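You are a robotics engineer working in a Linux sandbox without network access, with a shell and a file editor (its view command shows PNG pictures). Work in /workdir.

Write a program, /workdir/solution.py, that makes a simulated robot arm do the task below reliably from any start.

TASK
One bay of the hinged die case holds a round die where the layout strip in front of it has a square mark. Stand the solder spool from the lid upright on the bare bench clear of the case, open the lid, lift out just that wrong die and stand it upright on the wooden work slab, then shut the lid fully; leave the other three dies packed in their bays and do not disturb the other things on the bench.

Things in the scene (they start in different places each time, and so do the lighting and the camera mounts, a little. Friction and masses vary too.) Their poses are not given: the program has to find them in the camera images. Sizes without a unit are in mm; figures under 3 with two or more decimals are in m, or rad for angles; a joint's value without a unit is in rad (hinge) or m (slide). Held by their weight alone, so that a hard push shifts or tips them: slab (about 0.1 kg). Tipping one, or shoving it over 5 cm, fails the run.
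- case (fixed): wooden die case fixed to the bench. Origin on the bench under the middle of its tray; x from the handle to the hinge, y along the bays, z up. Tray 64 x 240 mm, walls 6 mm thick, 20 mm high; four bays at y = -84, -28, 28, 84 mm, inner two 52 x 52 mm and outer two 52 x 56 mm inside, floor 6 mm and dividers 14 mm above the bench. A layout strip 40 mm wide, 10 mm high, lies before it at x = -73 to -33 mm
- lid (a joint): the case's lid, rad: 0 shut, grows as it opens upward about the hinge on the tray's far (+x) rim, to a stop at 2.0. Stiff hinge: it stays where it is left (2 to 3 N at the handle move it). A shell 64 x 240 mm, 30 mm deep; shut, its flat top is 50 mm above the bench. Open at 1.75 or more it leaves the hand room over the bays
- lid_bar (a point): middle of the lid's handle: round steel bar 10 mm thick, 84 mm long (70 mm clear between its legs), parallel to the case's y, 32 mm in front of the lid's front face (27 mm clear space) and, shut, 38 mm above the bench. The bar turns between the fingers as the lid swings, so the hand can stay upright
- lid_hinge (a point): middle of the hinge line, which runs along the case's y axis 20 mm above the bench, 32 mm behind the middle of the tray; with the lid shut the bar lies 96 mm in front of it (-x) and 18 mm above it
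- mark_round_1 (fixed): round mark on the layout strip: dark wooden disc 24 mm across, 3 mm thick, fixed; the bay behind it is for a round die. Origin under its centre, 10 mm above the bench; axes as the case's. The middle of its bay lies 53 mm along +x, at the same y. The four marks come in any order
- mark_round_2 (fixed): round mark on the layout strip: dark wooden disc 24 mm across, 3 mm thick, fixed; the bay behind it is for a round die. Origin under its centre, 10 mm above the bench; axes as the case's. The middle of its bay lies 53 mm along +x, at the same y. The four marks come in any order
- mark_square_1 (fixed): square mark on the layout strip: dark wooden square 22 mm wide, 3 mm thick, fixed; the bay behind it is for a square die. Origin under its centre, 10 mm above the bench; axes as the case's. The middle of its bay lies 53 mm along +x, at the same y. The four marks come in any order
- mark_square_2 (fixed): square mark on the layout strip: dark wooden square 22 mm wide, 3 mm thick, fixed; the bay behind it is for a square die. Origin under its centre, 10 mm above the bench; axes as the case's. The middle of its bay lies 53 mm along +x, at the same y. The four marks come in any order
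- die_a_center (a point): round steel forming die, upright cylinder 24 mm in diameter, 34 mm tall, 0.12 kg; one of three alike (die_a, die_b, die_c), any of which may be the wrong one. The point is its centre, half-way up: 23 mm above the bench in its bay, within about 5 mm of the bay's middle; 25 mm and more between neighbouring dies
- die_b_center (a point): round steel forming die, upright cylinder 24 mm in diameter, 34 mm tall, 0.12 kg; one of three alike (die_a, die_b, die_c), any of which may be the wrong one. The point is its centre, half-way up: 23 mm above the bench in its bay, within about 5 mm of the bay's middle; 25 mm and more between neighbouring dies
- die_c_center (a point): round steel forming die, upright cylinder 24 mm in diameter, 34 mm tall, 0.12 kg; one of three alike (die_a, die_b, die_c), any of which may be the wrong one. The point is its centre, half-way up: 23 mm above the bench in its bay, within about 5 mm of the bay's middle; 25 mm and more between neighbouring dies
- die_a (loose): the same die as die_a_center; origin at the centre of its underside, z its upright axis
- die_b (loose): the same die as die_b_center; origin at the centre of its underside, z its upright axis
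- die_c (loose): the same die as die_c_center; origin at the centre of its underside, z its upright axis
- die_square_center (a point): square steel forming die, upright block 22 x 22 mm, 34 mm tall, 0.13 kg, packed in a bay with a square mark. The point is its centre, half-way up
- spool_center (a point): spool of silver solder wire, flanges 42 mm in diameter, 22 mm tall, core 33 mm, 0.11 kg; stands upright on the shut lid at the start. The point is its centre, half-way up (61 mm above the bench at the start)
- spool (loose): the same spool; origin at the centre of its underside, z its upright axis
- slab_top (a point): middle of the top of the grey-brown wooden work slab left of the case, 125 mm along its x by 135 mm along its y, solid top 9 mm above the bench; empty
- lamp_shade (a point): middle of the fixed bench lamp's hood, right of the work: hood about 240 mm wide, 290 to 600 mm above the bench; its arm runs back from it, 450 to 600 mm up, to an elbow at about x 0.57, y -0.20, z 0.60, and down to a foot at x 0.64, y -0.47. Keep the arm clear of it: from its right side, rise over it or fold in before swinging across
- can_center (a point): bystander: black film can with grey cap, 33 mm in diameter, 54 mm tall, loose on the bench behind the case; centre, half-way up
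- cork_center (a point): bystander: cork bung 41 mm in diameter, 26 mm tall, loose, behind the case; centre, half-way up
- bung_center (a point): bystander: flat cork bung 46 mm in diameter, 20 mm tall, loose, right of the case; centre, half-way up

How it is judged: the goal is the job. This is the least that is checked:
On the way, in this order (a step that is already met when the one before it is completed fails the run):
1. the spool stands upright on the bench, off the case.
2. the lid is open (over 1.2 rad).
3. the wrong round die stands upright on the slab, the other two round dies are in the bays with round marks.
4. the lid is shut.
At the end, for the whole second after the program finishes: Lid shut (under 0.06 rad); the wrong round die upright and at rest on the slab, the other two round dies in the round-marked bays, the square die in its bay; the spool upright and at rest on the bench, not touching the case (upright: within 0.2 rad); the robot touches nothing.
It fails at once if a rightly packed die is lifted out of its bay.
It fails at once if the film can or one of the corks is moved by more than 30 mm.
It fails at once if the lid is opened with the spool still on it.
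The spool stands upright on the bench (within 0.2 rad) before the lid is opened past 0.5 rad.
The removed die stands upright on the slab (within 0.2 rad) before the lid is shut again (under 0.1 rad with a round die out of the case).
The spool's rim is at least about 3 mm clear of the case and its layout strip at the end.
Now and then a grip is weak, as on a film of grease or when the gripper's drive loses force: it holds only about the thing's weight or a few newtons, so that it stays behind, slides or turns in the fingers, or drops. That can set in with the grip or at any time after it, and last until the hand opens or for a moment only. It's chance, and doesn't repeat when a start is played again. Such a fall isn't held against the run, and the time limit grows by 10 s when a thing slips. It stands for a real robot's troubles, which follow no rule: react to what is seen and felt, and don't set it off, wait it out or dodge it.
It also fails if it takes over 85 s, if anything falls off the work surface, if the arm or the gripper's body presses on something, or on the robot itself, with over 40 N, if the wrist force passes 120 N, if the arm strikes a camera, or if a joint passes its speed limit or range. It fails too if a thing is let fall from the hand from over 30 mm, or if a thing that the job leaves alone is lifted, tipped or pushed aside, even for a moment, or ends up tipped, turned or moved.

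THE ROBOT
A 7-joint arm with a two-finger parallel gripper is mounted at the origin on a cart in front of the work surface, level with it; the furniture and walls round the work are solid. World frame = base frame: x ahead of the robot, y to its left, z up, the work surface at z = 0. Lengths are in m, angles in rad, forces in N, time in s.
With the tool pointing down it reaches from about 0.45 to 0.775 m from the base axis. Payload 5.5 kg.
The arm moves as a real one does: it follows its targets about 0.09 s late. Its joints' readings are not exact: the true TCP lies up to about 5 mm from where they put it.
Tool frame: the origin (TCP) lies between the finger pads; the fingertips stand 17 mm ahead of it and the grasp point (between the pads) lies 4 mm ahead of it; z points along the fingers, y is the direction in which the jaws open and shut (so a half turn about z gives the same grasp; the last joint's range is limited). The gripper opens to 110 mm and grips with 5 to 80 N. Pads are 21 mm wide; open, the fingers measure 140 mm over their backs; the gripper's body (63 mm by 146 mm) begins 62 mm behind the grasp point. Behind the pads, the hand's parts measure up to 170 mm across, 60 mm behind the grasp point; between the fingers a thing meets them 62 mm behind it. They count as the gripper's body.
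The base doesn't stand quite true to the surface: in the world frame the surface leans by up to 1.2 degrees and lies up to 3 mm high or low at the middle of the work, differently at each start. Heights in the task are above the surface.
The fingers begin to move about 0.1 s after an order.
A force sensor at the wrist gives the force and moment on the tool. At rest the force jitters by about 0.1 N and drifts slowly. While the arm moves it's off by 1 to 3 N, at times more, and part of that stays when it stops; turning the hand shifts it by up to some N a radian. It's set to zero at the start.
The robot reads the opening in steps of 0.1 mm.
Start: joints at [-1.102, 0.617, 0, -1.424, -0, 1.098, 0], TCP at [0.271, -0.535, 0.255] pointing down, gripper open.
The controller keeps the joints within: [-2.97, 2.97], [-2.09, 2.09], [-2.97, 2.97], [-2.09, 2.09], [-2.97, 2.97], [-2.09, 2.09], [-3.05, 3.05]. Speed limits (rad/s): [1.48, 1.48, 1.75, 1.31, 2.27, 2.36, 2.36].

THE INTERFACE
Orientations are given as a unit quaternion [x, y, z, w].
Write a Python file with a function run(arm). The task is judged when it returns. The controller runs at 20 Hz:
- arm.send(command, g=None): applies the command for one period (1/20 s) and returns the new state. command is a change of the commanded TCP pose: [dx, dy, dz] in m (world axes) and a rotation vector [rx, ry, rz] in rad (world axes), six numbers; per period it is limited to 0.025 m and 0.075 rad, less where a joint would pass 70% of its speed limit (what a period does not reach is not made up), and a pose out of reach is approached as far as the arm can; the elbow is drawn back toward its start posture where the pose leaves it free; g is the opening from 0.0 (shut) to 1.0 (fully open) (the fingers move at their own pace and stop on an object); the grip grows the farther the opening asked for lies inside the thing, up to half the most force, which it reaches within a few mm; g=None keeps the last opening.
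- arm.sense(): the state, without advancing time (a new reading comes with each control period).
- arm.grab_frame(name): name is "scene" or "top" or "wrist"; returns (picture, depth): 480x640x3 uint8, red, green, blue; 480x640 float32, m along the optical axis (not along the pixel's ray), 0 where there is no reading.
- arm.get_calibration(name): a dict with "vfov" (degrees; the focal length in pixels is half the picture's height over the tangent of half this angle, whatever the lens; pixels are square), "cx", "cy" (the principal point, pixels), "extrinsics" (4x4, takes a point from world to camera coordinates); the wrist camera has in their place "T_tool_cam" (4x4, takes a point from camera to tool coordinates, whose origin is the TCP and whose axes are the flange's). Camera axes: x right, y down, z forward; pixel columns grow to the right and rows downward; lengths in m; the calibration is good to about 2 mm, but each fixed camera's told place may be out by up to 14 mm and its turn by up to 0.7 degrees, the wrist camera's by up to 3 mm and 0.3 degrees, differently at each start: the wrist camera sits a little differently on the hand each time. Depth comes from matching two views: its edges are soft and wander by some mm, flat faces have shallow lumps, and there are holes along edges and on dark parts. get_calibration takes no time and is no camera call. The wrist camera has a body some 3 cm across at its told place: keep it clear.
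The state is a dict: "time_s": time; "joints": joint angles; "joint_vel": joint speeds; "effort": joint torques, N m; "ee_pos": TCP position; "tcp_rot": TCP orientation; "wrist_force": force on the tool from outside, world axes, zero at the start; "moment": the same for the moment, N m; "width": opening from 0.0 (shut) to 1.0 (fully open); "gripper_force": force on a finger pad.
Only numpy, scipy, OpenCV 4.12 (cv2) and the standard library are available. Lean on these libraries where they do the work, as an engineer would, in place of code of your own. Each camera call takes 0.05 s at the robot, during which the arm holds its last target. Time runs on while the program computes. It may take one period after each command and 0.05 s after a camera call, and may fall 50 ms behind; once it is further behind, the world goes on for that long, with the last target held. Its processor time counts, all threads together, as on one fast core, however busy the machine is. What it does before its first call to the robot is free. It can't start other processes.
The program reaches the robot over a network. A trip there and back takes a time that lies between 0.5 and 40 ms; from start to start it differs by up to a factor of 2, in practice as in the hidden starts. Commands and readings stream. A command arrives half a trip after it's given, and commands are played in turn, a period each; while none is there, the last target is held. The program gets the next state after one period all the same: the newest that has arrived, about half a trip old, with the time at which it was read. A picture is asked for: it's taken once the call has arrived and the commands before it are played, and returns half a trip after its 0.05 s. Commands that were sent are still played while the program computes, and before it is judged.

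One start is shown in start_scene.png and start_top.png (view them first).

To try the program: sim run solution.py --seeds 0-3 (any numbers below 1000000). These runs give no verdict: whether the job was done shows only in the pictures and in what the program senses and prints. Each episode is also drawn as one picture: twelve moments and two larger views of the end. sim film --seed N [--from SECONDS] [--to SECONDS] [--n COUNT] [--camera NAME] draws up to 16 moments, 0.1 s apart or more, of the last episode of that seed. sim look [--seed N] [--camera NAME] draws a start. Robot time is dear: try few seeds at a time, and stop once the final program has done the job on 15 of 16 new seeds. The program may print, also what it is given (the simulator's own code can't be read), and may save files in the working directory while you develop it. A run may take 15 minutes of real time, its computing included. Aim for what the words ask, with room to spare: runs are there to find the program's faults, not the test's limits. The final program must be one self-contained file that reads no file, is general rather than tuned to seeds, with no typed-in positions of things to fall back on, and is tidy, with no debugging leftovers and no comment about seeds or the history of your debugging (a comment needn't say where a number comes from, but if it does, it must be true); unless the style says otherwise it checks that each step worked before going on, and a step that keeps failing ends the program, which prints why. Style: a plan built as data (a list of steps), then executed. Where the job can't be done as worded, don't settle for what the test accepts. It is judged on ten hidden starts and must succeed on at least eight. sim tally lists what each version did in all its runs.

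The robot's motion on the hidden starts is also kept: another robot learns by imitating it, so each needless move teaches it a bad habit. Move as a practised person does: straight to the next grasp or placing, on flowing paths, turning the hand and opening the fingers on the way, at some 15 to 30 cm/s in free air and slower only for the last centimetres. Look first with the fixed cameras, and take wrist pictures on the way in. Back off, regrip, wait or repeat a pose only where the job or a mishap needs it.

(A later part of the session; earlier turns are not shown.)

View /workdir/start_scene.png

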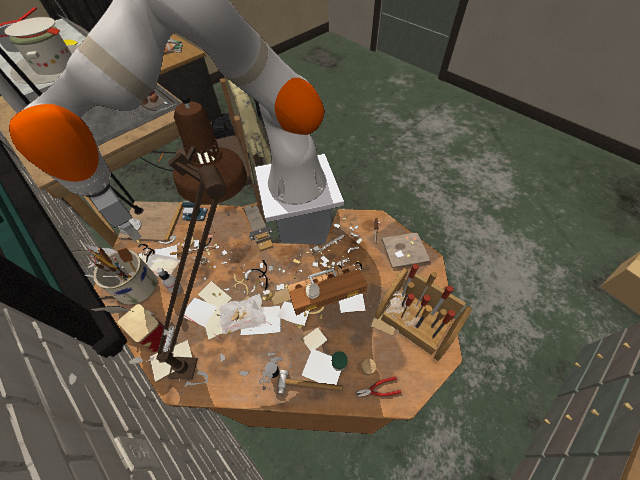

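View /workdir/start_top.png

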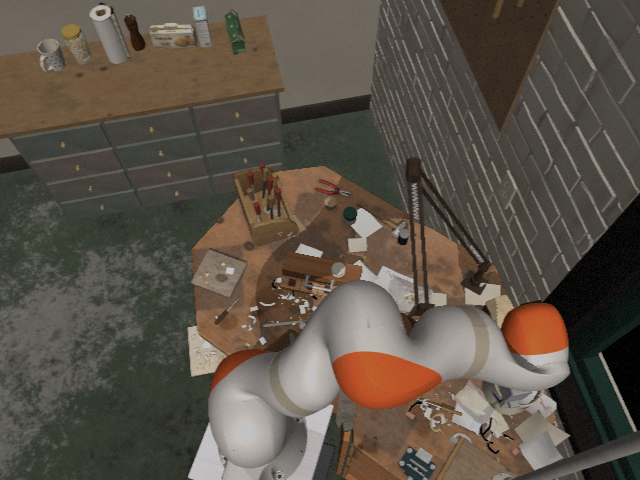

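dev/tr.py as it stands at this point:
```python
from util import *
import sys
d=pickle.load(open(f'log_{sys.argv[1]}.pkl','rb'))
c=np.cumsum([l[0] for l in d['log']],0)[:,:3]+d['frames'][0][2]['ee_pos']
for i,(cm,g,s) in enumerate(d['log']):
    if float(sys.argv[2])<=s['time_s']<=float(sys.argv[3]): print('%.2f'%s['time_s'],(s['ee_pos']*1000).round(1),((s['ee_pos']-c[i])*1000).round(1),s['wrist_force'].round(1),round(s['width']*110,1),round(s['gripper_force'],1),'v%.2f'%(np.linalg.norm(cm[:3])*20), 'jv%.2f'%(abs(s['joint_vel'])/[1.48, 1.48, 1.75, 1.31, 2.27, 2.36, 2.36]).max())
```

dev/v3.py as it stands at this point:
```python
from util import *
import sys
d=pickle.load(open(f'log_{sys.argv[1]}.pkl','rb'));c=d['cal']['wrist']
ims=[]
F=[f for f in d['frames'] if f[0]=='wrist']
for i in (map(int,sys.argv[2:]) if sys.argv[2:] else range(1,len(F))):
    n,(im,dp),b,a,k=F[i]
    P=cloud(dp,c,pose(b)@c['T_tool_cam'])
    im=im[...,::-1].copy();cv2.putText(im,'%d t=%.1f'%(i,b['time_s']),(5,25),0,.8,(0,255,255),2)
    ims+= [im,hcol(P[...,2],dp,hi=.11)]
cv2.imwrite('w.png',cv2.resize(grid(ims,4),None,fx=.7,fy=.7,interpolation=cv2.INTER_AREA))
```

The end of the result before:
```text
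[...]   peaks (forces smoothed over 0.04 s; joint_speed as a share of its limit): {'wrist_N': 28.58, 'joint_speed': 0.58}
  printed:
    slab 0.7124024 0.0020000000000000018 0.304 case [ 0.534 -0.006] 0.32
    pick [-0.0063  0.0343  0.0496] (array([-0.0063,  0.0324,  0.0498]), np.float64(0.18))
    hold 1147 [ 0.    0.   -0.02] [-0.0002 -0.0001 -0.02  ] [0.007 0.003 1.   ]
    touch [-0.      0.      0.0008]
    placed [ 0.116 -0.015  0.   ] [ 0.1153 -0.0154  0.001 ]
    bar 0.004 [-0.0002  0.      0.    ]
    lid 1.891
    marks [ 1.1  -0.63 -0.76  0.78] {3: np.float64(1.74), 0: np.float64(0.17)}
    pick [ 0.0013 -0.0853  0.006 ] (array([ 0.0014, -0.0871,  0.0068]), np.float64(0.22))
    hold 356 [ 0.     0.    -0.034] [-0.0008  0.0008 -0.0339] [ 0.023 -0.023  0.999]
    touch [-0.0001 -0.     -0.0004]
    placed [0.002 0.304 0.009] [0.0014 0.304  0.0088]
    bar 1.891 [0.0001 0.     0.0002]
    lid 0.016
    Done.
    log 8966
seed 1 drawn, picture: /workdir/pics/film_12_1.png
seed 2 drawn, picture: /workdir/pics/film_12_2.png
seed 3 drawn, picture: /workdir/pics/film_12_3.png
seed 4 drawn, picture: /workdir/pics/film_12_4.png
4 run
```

```bash
cd /workdir/dev; python3 tr.py 9446 18.6 23.2; python3 tr.py 9446 12.3 15.4; python3 tr.py 9446 27 31;python3 v3.py 9446 1 3 4 6 7 8 9 10
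```

View /workdir/dev/w.png

View /workdir/pics/film_12_1.png

```text
18.64 [491.7 105.9  40.5] [-0.  0.  0.] [1.3 6.9 0.2] 26.2 0.0 v0.00 jv0.03
18.69 [491.7 105.9  40.5] [ 0. -0.  0.] [1.2 6.9 0.7] 23.0 40.0 v0.00 jv0.03
18.74 [491.7 105.9  40.5] [-0. -0.  0.] [1.  7.1 0.7] 23.0 40.0 v0.00 jv0.03
18.79 [491.7 105.9  40.5] [-0.  -0.  -0.2] [ 1.1  6.9 -0.2] 23.0 40.0 v0.00 jv0.03
18.84 [491.6 105.9  40.7] [-0.1 -0.  -1.3] [ 1.  7. -2.] 23.0 40.0 v0.02 jv0.03
18.89 [491.6 105.9  41.4] [-0.2 -0.  -3.5] [ 1.   6.7 -2.5] 23.0 40.0 v0.06 jv0.04
18.94 [491.6 105.8  43.4] [-0.2 -0.  -6.2] [ 1.3  6.4 -3.2] 23.0 40.0 v0.09 jv0.08
18.99 [491.6 105.8  46.9] [-0.3 -0.  -8.4] [ 1.2  6.9 -2.9] 23.0 40.0 v0.11 jv0.12
19.04 [491.7 105.9  51.6] [-0.3  0.1 -9.3] [ 1.2  6.7 -2.4] 23.0 40.0 v0.11 jv0.15
19.09 [491.8 105.8  57. ] [-0.2 -0.  -8.6] [ 1.6  6.5 -1.3] 23.0 40.0 v0.09 jv0.15
19.14 [492.  105.8  62. ] [-0.  -0.1 -6.5] [ 1.4  6.4 -0.3] 23.0 40.0 v0.06 jv0.13
19.19 [492.1 105.8  65.9] [ 0.3 -0.7 -3.8] [1.5 6.3 0.2] 23.0 40.0 v0.03 jv0.09
19.24 [492.  106.3  68.3] [ 0.8 -1.9 -1.6] [2.2 6.2 0.2] 23.0 40.0 v0.04 jv0.05
19.29 [491.6 107.3  69.4] [ 1.5 -3.8 -0.5] [ 2.5  5.7 -1.4] 22.8 40.0 v0.06 jv0.10
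19.34 [490.8 109.5  69.8] [ 2.3 -6.1 -0.2] [ 2.1  5.4 -1.6] 22.8 40.0 v0.09 jv0.18
19.39 [489.5 112.9  69.9] [ 3.  -8.4 -0.1] [ 2.6  4.1 -1.7] 22.8 40.0 v0.12 jv0.27
19.44 [487.7 117.7  70. ] [  3.6 -10.3  -0.1] [ 2.3  4.7 -1.3] 22.8 40.0 v0.14 jv0.36
19.49 [485.6 123.6  70. ] [  3.9 -11.1  -0.2] [ 1.8  5.5 -1.1] 23.0 40.0 v0.14 jv0.41
19.54 [483.3 130.2  70.1] [  4.  -11.2  -0.2] [ 1.7  5.  -1.6] 23.0 40.0 v0.14 jv0.44
19.59 [480.9 136.8  70.1] [  4.  -11.3  -0.2] [ 1.6  5.3 -1.5] 23.0 40.0 v0.14 jv0.45
19.64 [478.5 143.5  70.2] [  4.  -11.3  -0.2] [ 0.9  4.8 -0.9] 23.0 40.0 v0.14 jv0.45
19.69 [476.1 150.2  70.2] [  4.  -11.3  -0.2] [ 1.3  4.6 -1. ] 23.0 40.0 v0.14 jv0.45
19.74 [473.7 156.9  70.3] [  4.  -11.3  -0.2] [ 2.   4.2 -1.3] 23.0 40.0 v0.14 jv0.46
19.79 [471.4 163.6  70.4] [  4.  -11.3  -0.1] [ 3.1  3.7 -1.3] 23.0 40.0 v0.14 jv0.46
19.84 [468.9 170.2  70.4] [  4.  -11.3  -0.2] [ 2.5  3.8 -1.5] 23.0 40.0 v0.14 jv0.46
19.89 [466.6 176.9  70.5] [  4.  -11.3  -0.2] [ 2.2  4.8 -1.1] 23.0 40.0 v0.14 jv0.46
19.94 [464.2 183.6  70.5] [  4.  -11.3  -0.1] [ 2.2  3.6 -1.4] 23.0 40.0 v0.14 jv0.46
19.99 [461.8 190.3  70.6] [  4.  -11.3  -0.1] [ 1.7  3.1 -1.5] 23.0 40.0 v0.14 jv0.47
20.04 [459.4 197.   70.6] [  4.  -11.3  -0.2] [ 1.3  3.6 -1.4] 23.0 40.0 v0.14 jv0.47
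20.09 [457.  203.7  70.7] [  4.  -11.3  -0.2] [ 1.7  3.4 -2. ] 23.0 40.0 v0.14 jv0.47
20.14 [454.6 210.4  70.8] [  4.  -11.3  -0.2] [ 1.6  3.  -0.9] 23.0 40.0 v0.14 jv0.47
20.19 [452.2 217.1  70.8] [  4.  -11.3  -0.2] [ 1.4  3.1 -0.6] 23.0 40.0 v0.14 jv0.47
20.24 [449.8 223.8  70.9] [  4.  -11.3  -0.2] [ 1.8  2.7 -1.4] 23.0 40.0 v0.14 jv0.48
20.29 [447.4 230.5  70.9] [  4.1 -11.3  -0.1] [ 1.7  2.4 -1.8] 23.0 40.0 v0.14 jv0.48
20.34 [445.  237.2  71. ] [  4.  -11.4  -0.1] [ 1.6  1.8 -1.4] 23.0 40.0 v0.14 jv0.48
20.39 [442.6 243.9  71.1] [  4.1 -11.4  -0.1] [ 1.6  1.  -1.1] 23.0 40.0 v0.14 jv0.48
20.44 [440.2 250.6  71.1] [  4.  -11.4  -0.1] [ 2.1  1.8 -2.1] 23.0 40.0 v0.14 jv0.49
20.49 [437.8 257.3  71.2] [  4.1 -11.4  -0.2] [ 1.1  1.  -1.8] 23.0 40.0 v0.14 jv0.49
20.54 [435.4 264.1  71.2] [  4.1 -11.4  -0.2] [ 1.4  1.  -0.7] 23.0 40.0 v0.14 jv0.49
20.59 [433.  270.8  71.3] [  4.1 -11.4  -0.2] [ 0.4 -0.3 -1.3] 23.0 40.0 v0.14 jv0.50
20.64 [430.6 277.5  71.3] [  3.9 -10.8  -0.1] [-0.4  1.  -1.3] 23.0 40.0 v0.13 jv0.48
20.69 [428.3 283.9  71.4] [ 3.3 -9.2 -0.1] [-0.5  1.  -0.7] 23.0 40.0 v0.10 jv0.44
20.80 [425.1 292.5  71.5] [ 1.3 -4.  -0. ] [ 0.1 -0.6 -1.4] 23.0 40.0 v0.07 jv0.17
20.85 [424.4 294.6  71.4] [ 1.3 -3.8  0.5] [-0.3 -0.4 -1.5] 23.0 40.0 v0.04 jv0.20
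20.90 [423.6 296.9  71.1] [ 0.9 -2.4  1.6] [-0.7 -0.2 -1.1] 23.0 40.0 v0.03 jv0.16
20.95 [423.1 298.5  70.1] [ 0.4 -1.   3.1] [-0.7  0.7 -0.7] 23.0 40.0 v0.05 jv0.10
21.00 [422.8 299.2  68.4] [ 0.2 -0.3  4.6] [-0.3  0.8 -0.4] 23.0 40.0 v0.07 jv0.06
21.05 [422.7 299.4  65.7] [ 0.1 -0.   5.7] [-0.3 -0.1 -0.5] 23.0 40.0 v0.08 jv0.07
21.10 [422.6 299.5  62.4] [0.1 0.  6.1] [-0.1 -0.2 -1.1] 23.0 40.0 v0.08 jv0.09
21.15 [422.6 299.4  58.8] [0.1 0.  5.8] [-0.1 -0.1 -2.4] 23.0 40.0 v0.07 jv0.09
21.20 [422.5 299.4  55.4] [ 0.  -0.   4.8] [-0.1  0.2 -2.5] 23.0 40.0 v0.05 jv0.08
21.25 [422.4 299.3  52.5] [-0.  -0.   3.3] [-0.4 -0.1 -2.6] 23.0 40.0 v0.03 jv0.06
21.30 [422.4 299.3  50.4] [-0.1 -0.1  1.9] [-0.3  0.3 -2.1] 23.0 40.0 v0.01 jv0.05
21.35 [422.3 299.3  49.1] [-0.1 -0.1  1.2] [-0.6  0.1 -1.7] 23.0 40.0 v0.01 jv0.04
21.40 [422.4 299.3  48.3] [-0.1 -0.1  1. ] [-0.5 -0.  -1.3] 23.0 40.0 v0.01 jv0.04
21.45 [422.4 299.3  47.7] [-0.1 -0.1  1. ] [-0.4 -0.  -1. ] 23.0 40.0 v0.01 jv0.04
21.50 [422.4 299.3  47.1] [-0.  -0.1  1. ] [-0.7  0.1 -0.9] 23.0 40.0 v0.01 jv0.04
21.55 [422.4 299.3  46.5] [-0.  -0.1  1. ] [-0.3  0.4 -0.9] 23.0 40.0 v0.01 jv0.04
21.60 [422.4 299.3  45.9] [-0.  -0.1  1. ] [-0.4 -0.2 -1.1] 23.0 40.0 v0.01 jv0.04
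21.65 [422.4 299.3  45.3] [-0.  -0.1  1. ] [-0.3  0.1 -1. ] 23.0 40.0 v0.01 jv0.04
21.70 [422.4 299.4  44.8] [0.  0.  1.1] [-4.2 -0.7 24.6] 22.8 40.0 v0.01 jv0.04
21.75 [422.5 299.6  44.7] [ 0.1  0.1 -0.1] [-6.  -2.9 36.8] 23.0 40.0 v0.02 jv0.03
21.80 [422.6 299.6  44.9] [0.1 0.  0.2] [-2.3 -1.1 15.3] 23.0 40.0 v0.00 jv0.03
21.85 [422.6 299.6  45. ] [0.1 0.  0.1] [-1.9 -1.  11. ] 22.8 40.0 v0.00 jv0.03
21.90 [422.5 299.6  45. ] [ 0.   0.  -0.3] [-1.  -0.7  6.3] 22.8 40.0 v0.01 jv0.03
21.95 [422.5 299.6  45.2] [-0.   0.  -0.9] [-0.2 -0.  -1.5] 23.0 40.0 v0.02 jv0.03
22.00 [422.5 299.5  45.7] [-0.1 -0.  -1.5] [-0.4 -0.1 -1.7] 23.0 40.0 v0.02 jv0.03
22.05 [422.4 299.5  46.5] [-0.1 -0.  -2.1] [-0.1 -0.3 -1.8] 23.0 40.0 v0.03 jv0.03
22.10 [422.5 299.5  47.7] [-0.1 -0.  -2.6] [-0.2  0.2 -1.6] 23.0 40.0 v0.03 jv0.04
22.15 [422.5 299.5  49.2] [-0.1 -0.  -3. ] [-0.2  0.1 -1.7] 23.0 40.0 v0.04 jv0.05
22.20 [422.5 299.5  50.9] [-0.1 -0.  -3.1] [-0.3 -0.3 -1.4] 23.0 40.0 v0.04 jv0.05
22.25 [422.6 299.5  52.8] [-0.1 -0.  -3. ] [ 0.2 -0.1 -1.2] 23.0 40.0 v0.03 jv0.05
22.30 [422.6 299.5  54.5] [-0.1  0.  -2.7] [-0.  -0.  -0.9] 23.0 40.0 v0.03 jv0.05
22.35 [422.6 299.5  56.1] [-0.  -0.  -2.2] [-0.3 -0.2 -0.7] 23.0 40.0 v0.02 jv0.04
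22.40 [422.6 299.5  57.4] [-0.   0.  -1.7] [-0.4  0.2 -1. ] 23.0 40.0 v0.02 jv0.03
22.45 [422.7 299.5  58.4] [-0.  -0.  -1.1] [-0.3 -0.1 -1.2] 23.0 40.0 v0.01 jv0.03
22.50 [422.7 299.5  59.1] [-0.  -0.  -0.6] [-0.5 -0.1 -0.9] 23.0 40.0 v0.00 jv0.03
22.55 [422.7 299.5  59.4] [-0.  -0.  -0.3] [-0.4 -0.  -1. ] 23.0 40.0 v0.00 jv0.02
22.65 [422.7 299.5  59.7] [-0. -0. -0.] [-0.5 -0.  -1.3] 23.0 40.0 v0.00 jv0.01
22.70 [422.7 299.5  59.6] [-0.  -0.   0.2] [-0.5 -0.1 -1. ] 23.0 40.0 v0.01 jv0.02
22.75 [422.6 299.5  59.4] [-0.  -0.   0.8] [-0.3  0.1 -0.9] 23.0 40.0 v0.01 jv0.02
22.80 [422.7 299.5  59. ] [-0.   0.   1.5] [-0.5  0.3 -0.7] 23.0 40.0 v0.02 jv0.03
22.85 [422.7 299.5  58.2] [-0.   0.   2.2] [-0.1  0.  -0.8] 23.0 40.0 v0.03 jv0.03
22.90 [422.7 299.4  56.9] [-0.   0.   2.7] [ 0.1  0.2 -0.6] 23.0 40.0 v0.04 jv0.04
22.95 [422.7 299.4  55.3] [-0.   0.1  2.9] [ 0.   0.5 -0.4] 23.0 40.0 v0.04 jv0.04
23.00 [422.7 299.4  53.6] [-0.   0.   2.8] [-0.6  0.2 -1. ] 23.0 40.0 v0.03 jv0.04
23.05 [422.7 299.3  51.9] [-0.1  0.   2.3] [-0.6  0.5 -1.6] 23.0 40.0 v0.02 jv0.04
23.10 [422.7 299.3  50.5] [-0.  -0.   1.7] [-0.7  0.4 -1.7] 23.0 40.0 v0.02 jv0.03
23.15 [422.7 299.3  49.5] [-0.  -0.   1.4] [-0.5 -0.  -1.2] 23.0 40.0 v0.02 jv0.02
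23.20 [422.6 299.3  48.6] [-0.  -0.1  1.2] [-0.   0.3 -1.3] 23.0 40.0 v0.01 jv0.02
12.34 [461.9   5.4 104.6] [ 0.5 -0.   5.8] [-0.1 -0.4  1.1] 20.0 0.0 v0.08 jv0.08
12.39 [461.6   5.4 101.2] [0.4 0.  7.2] [ 0.  -0.4  0.9] 20.0 0.0 v0.10 jv0.11
12.44 [461.4   5.4  96.9] [0.4 0.  8.3] [-0.3 -0.4  1.4] 20.0 0.0 v0.11 jv0.13
12.49 [461.2   5.4  92.1] [ 0.3 -0.   8.9] [-0.7  0.1  1.2] 20.0 0.0 v0.11 jv0.15
12.54 [461.1   5.4  86.8] [ 0.2 -0.   9.2] [-0.6 -0.   0.7] 20.0 0.0 v0.11 jv0.15
12.59 [461.    5.4  81.4] [ 0.2 -0.   9.2] [0.  0.8 0.4] 20.0 0.0 v0.11 jv0.16
12.64 [460.9   5.4  75.9] [ 0.2 -0.   9.3] [-0.4  0.2  0.6] 20.0 0.0 v0.11 jv0.16
12.69 [460.9   5.5  70.4] [ 0.2 -0.   9.3] [-0.7  0.1  0.6] 20.0 0.0 v0.11 jv0.16
12.74 [460.8   5.5  65. ] [ 0.2 -0.1  9.1] [-0.8 -0.5  0.8] 20.0 0.0 v0.11 jv0.17
12.79 [460.7   5.5  59.6] [ 0.1 -0.   8.4] [-0.7 -0.3 -0.2] 20.0 0.0 v0.09 jv0.16
12.84 [460.6   5.5  54.6] [ 0.1 -0.   7.3] [ 0.2  0.1 -0.4] 20.0 0.0 v0.08 jv0.14
12.89 [460.5   5.5  50.3] [ 0.  -0.   5.7] [ 0.2 -0.1 -0.8] 20.0 0.0 v0.06 jv0.12
12.94 [460.5   5.6  46.9] [ 0.  -0.   4.1] [ 0.2  0.3 -0.5] 20.0 0.0 v0.03 jv0.09
12.99 [460.4   5.6  44.4] [-0.1 -0.   2.4] [ 0.1 -0.6 -0.7] 20.0 0.0 v0.02 jv0.06
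13.04 [460.4   5.6  42.8] [-0.1  0.   1.2] [-0.4 -0.2 -0.2] 20.0 0.0 v0.00 jv0.03
13.09 [460.4   5.6  42.1] [-0.1 -0.   0.4] [-0.1  0.2 -0.4] 20.0 0.0 v0.00 jv0.01
13.14 [460.4   5.6  41.8] [-0.   0.   0.1] [-0.3 -0.1  0.3] 20.0 0.0 v0.00 jv0.01
13.19 [460.4   5.6  41.7] [-0. -0.  0.] [-0.4 -0.2  0. ] 20.0 0.0 v0.00 jv0.00
13.24 [460.4   5.6  41.7] [-0.  0. -0.] [-0.3 -0.3  0.3] 13.7 0.0 v0.00 jv0.00
13.29 [460.5   5.6  41.7] [ 0. -0.  0.] [ 2.1  1.3 -0.7] 10.6 2.4 v0.00 jv0.01
13.34 [460.8   5.7  41.7] [0.4 0.1 0.1] [ 4.2  2.5 -3.7] 9.7 9.4 v0.00 jv0.00
13.39 [460.8   5.7  41.7] [0.4 0.1 0.1] [ 4.5  2.3 -3.6] 9.4 18.3 v0.00 jv0.00
13.44 [460.8   5.7  41.7] [0.4 0.1 0. ] [ 4.4  2.1 -3.8] 9.4 19.4 v0.00 jv0.00
13.49 [460.8   5.7  41.8] [ 0.2  0.1 -0.4] [ 4.4  2.2 -4.4] 9.4 19.5 v0.01 jv0.00
13.54 [460.9   5.7  42. ] [ 0.   0.  -1.3] [ 4.4  2.1 -4.8] 9.4 19.5 v0.02 jv0.01
13.59 [461.    5.8  42.8] [-0.3 -0.1 -2.6] [ 4.5  1.7 -5.8] 9.4 19.5 v0.04 jv0.03
13.64 [461.3   5.9  44.3] [-0.8 -0.2 -4.3] [ 4.7  2.  -7.3] 9.4 19.5 v0.07 jv0.06
13.69 [461.9   6.1  46.8] [-1.4 -0.5 -6.2] [ 4.1  1.9 -7.4] 9.4 19.5 v0.09 jv0.08
13.74 [462.8   6.5  50.3] [-2.4 -0.8 -8. ] [ 3.1  1.5 -7.1] 9.4 19.5 v0.11 jv0.11
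13.79 [464.2   7.   55. ] [-3.4 -1.2 -9.6] [ 1.9  1.5 -7.5] 9.4 19.5 v0.13 jv0.13
13.84 [466.    7.7  60.5] [ -4.6  -1.6 -10.7] [-0.2  1.5 -7.2] 9.4 19.4 v0.15 jv0.14
13.89 [468.5   8.6  66.7] [ -5.7  -2.  -11.2] [-2.4  0.8 -5.6] 9.4 19.4 v0.16 jv0.16
13.94 [471.7   9.8  73.2] [ -6.7  -2.3 -11.2] [-3.6  1.9 -4.6] 9.4 19.4 v0.16 jv0.17
13.99 [475.3  11.2  79.7] [ -7.6  -2.6 -10.8] [-4.4  1.9 -3.3] 9.4 19.4 v0.16 jv0.17
14.04 [479.5  12.8  85.9] [ -8.4  -2.9 -10.3] [-6.   2.1 -1.5] 9.4 19.4 v0.16 jv0.20
14.09 [484.   14.6  91.9] [-9.1 -3.1 -9.6] [-7.6  3.1 -0.5] 9.4 19.4 v0.16 jv0.22
14.14 [489.   16.5  97.5] [-9.8 -3.3 -8.9] [-9.   3.2  1.2] 9.4 19.4 v0.15 jv0.25
14.19 [494.3  18.6 102.6] [-10.3  -3.6  -7.9] [-9.6  2.7  4.7] 9.4 19.4 v0.15 jv0.27
14.24 [499.9  20.7 107.2] [-10.9  -3.8  -6.9] [-13.8   2.3  10.2] 9.4 19.4 v0.15 jv0.29
14.29 [505.8  23.  111.3] [-11.3  -4.   -6. ] [-15.    2.3  12.9] 9.4 19.4 v0.15 jv0.30
14.34 [512.   25.4 114.8] [-11.5  -4.1  -5.1] [-13.3   2.   10.1] 9.4 19.4 v0.15 jv0.31
14.39 [518.6  28.  117.8] [-11.7  -4.2  -4.1] [-8.9  2.4  6. ] 9.4 19.3 v0.15 jv0.33
14.44 [525.3  30.5 120.2] [-11.9  -4.3  -3.1] [-7.5  3.1  5. ] 9.4 19.4 v0.15 jv0.34
14.49 [532.1  33.2 122.1] [-12.   -4.4  -2.1] [-8.2  2.8  5.5] 9.4 19.4 v0.15 jv0.35
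14.54 [539.   35.9 123.3] [-12.1  -4.4  -1.1] [-7.1  2.7  5.7] 9.4 19.4 v0.15 jv0.35
14.59 [545.9  38.5 124. ] [-12.1  -4.5  -0.1] [-6.2  2.5  4.2] 9.4 19.4 v0.15 jv0.36
14.64 [553.   41.3 124. ] [-12.   -4.5   0.9] [-5.4  2.2  4.6] 9.4 19.4 v0.15 jv0.36
14.69 [559.9  44.  123.5] [-11.7  -4.4   1.9] [-4.5  1.6  2.1] 9.4 19.4 v0.15 jv0.36
14.74 [566.7  46.6 122.4] [-11.1  -4.1   2.7] [-4.6  1.5  4.5] 9.4 19.4 v0.14 jv0.35
14.79 [573.2  49.1 120.9] [-10.   -3.7   3.2] [-3.3  1.4  3.3] 9.4 19.4 v0.12 jv0.32
14.84 [578.9  51.4 119. ] [-8.5 -3.1  3.3] [-3.6  2.   3.3] 9.4 19.4 v0.10 jv0.29
14.89 [583.9  53.3 117.1] [-6.9 -2.5  3. ] [-2.9  1.5  2.3] 9.4 19.4 v0.08 jv0.24
14.94 [587.9  54.9 115.3] [-5.2 -1.8  2.5] [-3.7  1.3  2.5] 9.4 19.4 v0.06 jv0.19
14.99 [590.8  56.  113.7] [-3.6 -1.2  1.8] [-3.1  0.9  2.2] 9.4 19.4 v0.03 jv0.13
15.04 [592.9  56.8 112.6] [-2.3 -0.7  1.1] [-2.5  1.4  3. ] 9.4 19.4 v0.02 jv0.09
15.09 [594.1  57.3 111.9] [-1.2 -0.3  0.5] [-3.1  0.9  2.8] 9.4 19.4 v0.01 jv0.05
15.14 [594.7  57.5 111.5] [-0.7 -0.   0.1] [-3.6  0.8  2.3] 9.4 19.4 v0.00 jv0.02
15.19 [594.9  57.6 111.4] [-0.4  0.1 -0. ] [-3.8  0.9  2.2] 9.4 19.4 v0.00 jv0.01
15.24 [595.   57.7 111.3] [-0.3  0.1 -0.1] [-3.9  1.1  2. ] 9.4 19.4 v0.00 jv0.00
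15.29 [595.2  57.6 111.3] [-0.1  0.  -0. ] [-0.4 -0.4  0.1] 15.5 0.0 v0.00 jv0.00
15.34 [595.3  57.6 111.4] [-0.   0.  -0.2] [-0.3 -0.4 -0.2] 18.4 0.0 v0.00 jv0.00
15.39 [595.3  57.6 111.5] [-0.   0.  -1.3] [-0.5 -0.4 -0.5] 19.4 0.0 v0.03 jv0.01
27.01 [595.3  57.1 107.8] [-0.1 -0.  -0. ] [-0.7 -0.3  0.4] 9.6 9.9 v0.00 jv0.01
27.06 [595.3  57.1 107.8] [-0.1 -0.  -0. ] [-1.  -0.3  0.3] 9.4 18.2 v0.00 jv0.01
27.11 [595.3  57.1 107.8] [-0.  -0.  -0.1] [-0.9 -0.5  0.1] 9.4 19.3 v0.00 jv0.01
27.16 [595.3  57.1 107.8] [ 0.3  0.1 -0.2] [ 0.7  0.1 -1.9] 9.4 19.4 v0.01 jv0.01
27.21 [595.2  57.  108. ] [ 1.   0.4 -0.7] [ 1.9  0.  -3.4] 9.4 19.5 v0.02 jv0.02
27.26 [594.5  56.8 108.3] [ 2.1  0.8 -1.3] [ 2.4  0.1 -3.7] 9.4 19.5 v0.04 jv0.05
27.31 [593.3  56.3 109. ] [ 3.5  1.4 -2. ] [ 2.9  0.3 -5.1] 9.4 19.5 v0.06 jv0.09
27.36 [591.3  55.5 110.1] [ 5.3  2.1 -2.6] [ 4.3  1.2 -3.6] 9.4 19.5 v0.09 jv0.14
27.41 [588.5  54.4 111.7] [ 7.1  2.8 -3.1] [ 5.3  2.  -0.4] 9.4 19.5 v0.11 jv0.19
27.46 [584.7  52.9 113.6] [ 9.   3.5 -3.1] [6.2 2.2 2.2] 9.4 19.6 v0.13 jv0.24
27.51 [579.9  51.  115.6] [10.6  4.1 -2.7] [8.  2.9 7.8] 9.4 19.6 v0.14 jv0.29
27.56 [574.2  48.7 117.5] [11.8  4.4 -2.1] [7.7 2.2 5.1] 9.4 19.5 v0.15 jv0.33
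27.61 [567.8  46.2 119.1] [12.3  4.6 -1.3] [6.  2.2 8.3] 9.4 19.6 v0.15 jv0.35
27.66 [561.   43.5 120.1] [12.5  4.6 -0.5] [5.3 0.6 6. ] 9.4 19.5 v0.15 jv0.36
27.71 [554.   40.8 120.6] [12.5  4.6  0.5] [5.2 0.7 5.6] 9.4 19.5 v0.15 jv0.36
27.76 [547.1  38.1 120.6] [12.4  4.5  1.4] [ 4.5 -0.2  5.4] 9.4 19.5 v0.15 jv0.36
27.81 [540.1  35.4 120. ] [12.3  4.4  2.4] [ 3.6 -0.7  6.6] 9.4 19.5 v0.15 jv0.35
27.86 [533.2  32.7 118.7] [12.1  4.3  3.3] [ 4.5 -0.6  4.3] 9.4 19.5 v0.15 jv0.35
27.91 [526.4  30.  117. ] [11.8  4.2  4.2] [ 3.4 -1.7  4. ] 9.4 19.5 v0.15 jv0.34
27.96 [519.8  27.5 114.6] [11.5  4.   5.1] [ 3.9 -1.9  6.3] 9.4 19.4 v0.15 jv0.32
28.01 [513.3  25.  111.7] [11.1  3.8  6. ] [ 4.8 -2.7  3.2] 9.4 19.5 v0.15 jv0.31
28.06 [507.1  22.6 108.3] [10.7  3.6  6.8] [ 3.4 -2.9  4. ] 9.4 19.4 v0.15 jv0.30
28.11 [501.1  20.3 104.4] [10.2  3.4  7.6] [ 5.  -2.4  3.3] 9.4 19.5 v0.15 jv0.28
28.16 [495.5  18.1 100. ] [9.6 3.2 8.4] [ 3.4 -2.9  3.8] 9.4 19.5 v0.15 jv0.26
28.21 [490.1  16.   95.2] [9.  2.9 9.1] [ 3.6 -3.4  3.9] 9.4 19.5 v0.15 jv0.24
28.26 [485.2  14.1  89.9] [8.3 2.6 9.7] [ 4.  -4.4  3.5] 9.4 19.5 v0.15 jv0.22
28.31 [480.6  12.4  84.3] [ 7.6  2.4 10.3] [ 4.3 -4.3  4. ] 9.4 19.4 v0.15 jv0.19
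28.36 [476.4  10.8  78.3] [ 6.7  2.1 10.7] [ 4.4 -5.1  3.4] 9.4 19.5 v0.15 jv0.17
28.41 [472.7   9.4  72. ] [ 5.7  1.7 10.6] [ 3.1 -5.3  2.8] 9.4 19.5 v0.14 jv0.16
28.46 [469.6   8.2  65.8] [ 4.7  1.3 10. ] [ 4.  -5.1  3.1] 9.4 19.4 v0.12 jv0.14
28.51 [467.1   7.2  60. ] [3.6 0.9 8.9] [ 4.6 -5.1  3. ] 9.4 19.5 v0.10 jv0.13
28.56 [465.2   6.5  54.7] [2.7 0.5 7.4] [ 4.  -5.8  2.2] 9.4 19.5 v0.08 jv0.12
28.61 [463.9   6.   50.5] [1.9 0.3 5.7] [ 3.9 -5.7  2.2] 9.4 19.5 v0.05 jv0.10
28.66 [463.    5.6  47.1] [1.4 0.1 4. ] [ 4.1 -5.3  1.9] 9.4 19.5 v0.03 jv0.08
28.71 [462.4   5.4  44.8] [ 0.9 -0.1  2.5] [ 3.8 -4.7  1.6] 9.4 19.5 v0.02 jv0.05
28.76 [462.1   5.3  43.3] [ 0.6 -0.2  1.7] [ 3.3 -4.6  2.5] 9.4 19.4 v0.01 jv0.03
28.81 [461.9   5.2  42.3] [ 0.5 -0.2  1.4] [ 2.5 -5.2  3.1] 9.4 19.4 v0.01 jv0.02
28.86 [461.8   5.1  41.5] [ 0.3 -0.3  1.2] [ 1.2 -5.5  3.4] 9.4 19.4 v0.01 jv0.02
28.91 [461.7   5.1  40.9] [ 0.2 -0.4  1.1] [ 0.4 -6.1  3.3] 9.4 19.4 v0.01 jv0.02
28.96 [461.6   5.1  40.2] [ 0.1 -0.4  1.1] [-0.7 -6.8  3.9] 9.4 19.4 v0.01 jv0.02
29.01 [461.5   5.   39.6] [ 0.1 -0.4  1.1] [-1.5 -7.   4.4] 9.4 19.4 v0.01 jv0.02
29.06 [461.4   5.   39. ] [-0.  -0.5  1.1] [-2.4 -7.8  3.9] 9.4 19.4 v0.01 jv0.02
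29.11 [461.3   5.   38.5] [-0.1 -0.5  1.1] [-5.1 -7.7 21.4] 9.4 19.3 v0.01 jv0.01
29.16 [461.3   4.9  38.2] [ 0.  -0.  -0.3] [-7.6 -6.7 34.9] 9.4 19.3 v0.02 jv0.00
29.21 [461.3   4.8  38.4] [-0.  -0.1 -0.1] [-5.  -3.1 18. ] 9.4 19.4 v0.00 jv0.01
29.26 [461.4   4.9  38.4] [ 0.  -0.1 -0. ] [-0.3  0.3 -0.1] 15.5 0.0 v0.00 jv0.00
29.31 [461.4   5.   38.5] [ 0.  -0.  -0.2] [-0.1  0.2  0.2] 18.4 0.0 v0.00 jv0.00
29.36 [461.3   5.   38.6] [-0.   0.  -1.3] [ 0.   0.1 -0.6] 19.4 0.0 v0.03 jv0.01
29.41 [461.3   4.9  39.4] [-0.1 -0.  -3.6] [-0.1  0.5 -1.4] 19.7 0.0 v0.06 jv0.04
29.46 [461.2   5.   41.5] [-0.2  0.  -6.7] [-0.   0.1 -1.7] 19.9 0.0 v0.10 jv0.09
29.51 [461.3   5.   45.4] [-0.3  0.1 -9.9] [-0.3  0.3 -2.2] 20.0 0.0 v0.14 jv0.15
29.56 [461.3   4.9  51.1] [ -0.3   0.1 -12.4] [ 0.6  0.2 -1.6] 20.0 0.0 v0.16 jv0.20
29.61 [461.5   4.9  58.3] [ -0.3   0.1 -13.3] [ 0.3 -0.2 -0.7] 20.0 0.0 v0.16 jv0.23
29.66 [461.7   4.9  66. ] [ -0.2   0.1 -12.6] [0.6 0.1 0. ] 20.0 0.0 v0.14 jv0.23
29.76 [462.1   4.8  77.3] [ 0.2  0.  -6.6] [-0.5 -0.2 -0.5] 20.0 0.0 v0.10 jv0.10
29.81 [462.    4.8  81. ] [ 0.  0. -6.] [-0.7 -0.2 -0.2] 20.0 0.0 v0.06 jv0.11
29.86 [462.    4.8  84.5] [ 0.   0.  -3.7] [0.3 0.  1.7] 20.0 0.0 v0.03 jv0.09
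29.91 [462.1   4.8  86.9] [ 0.1 -0.  -1.6] [ 0.1 -0.2  1.1] 20.0 0.0 v0.00 jv0.05
```

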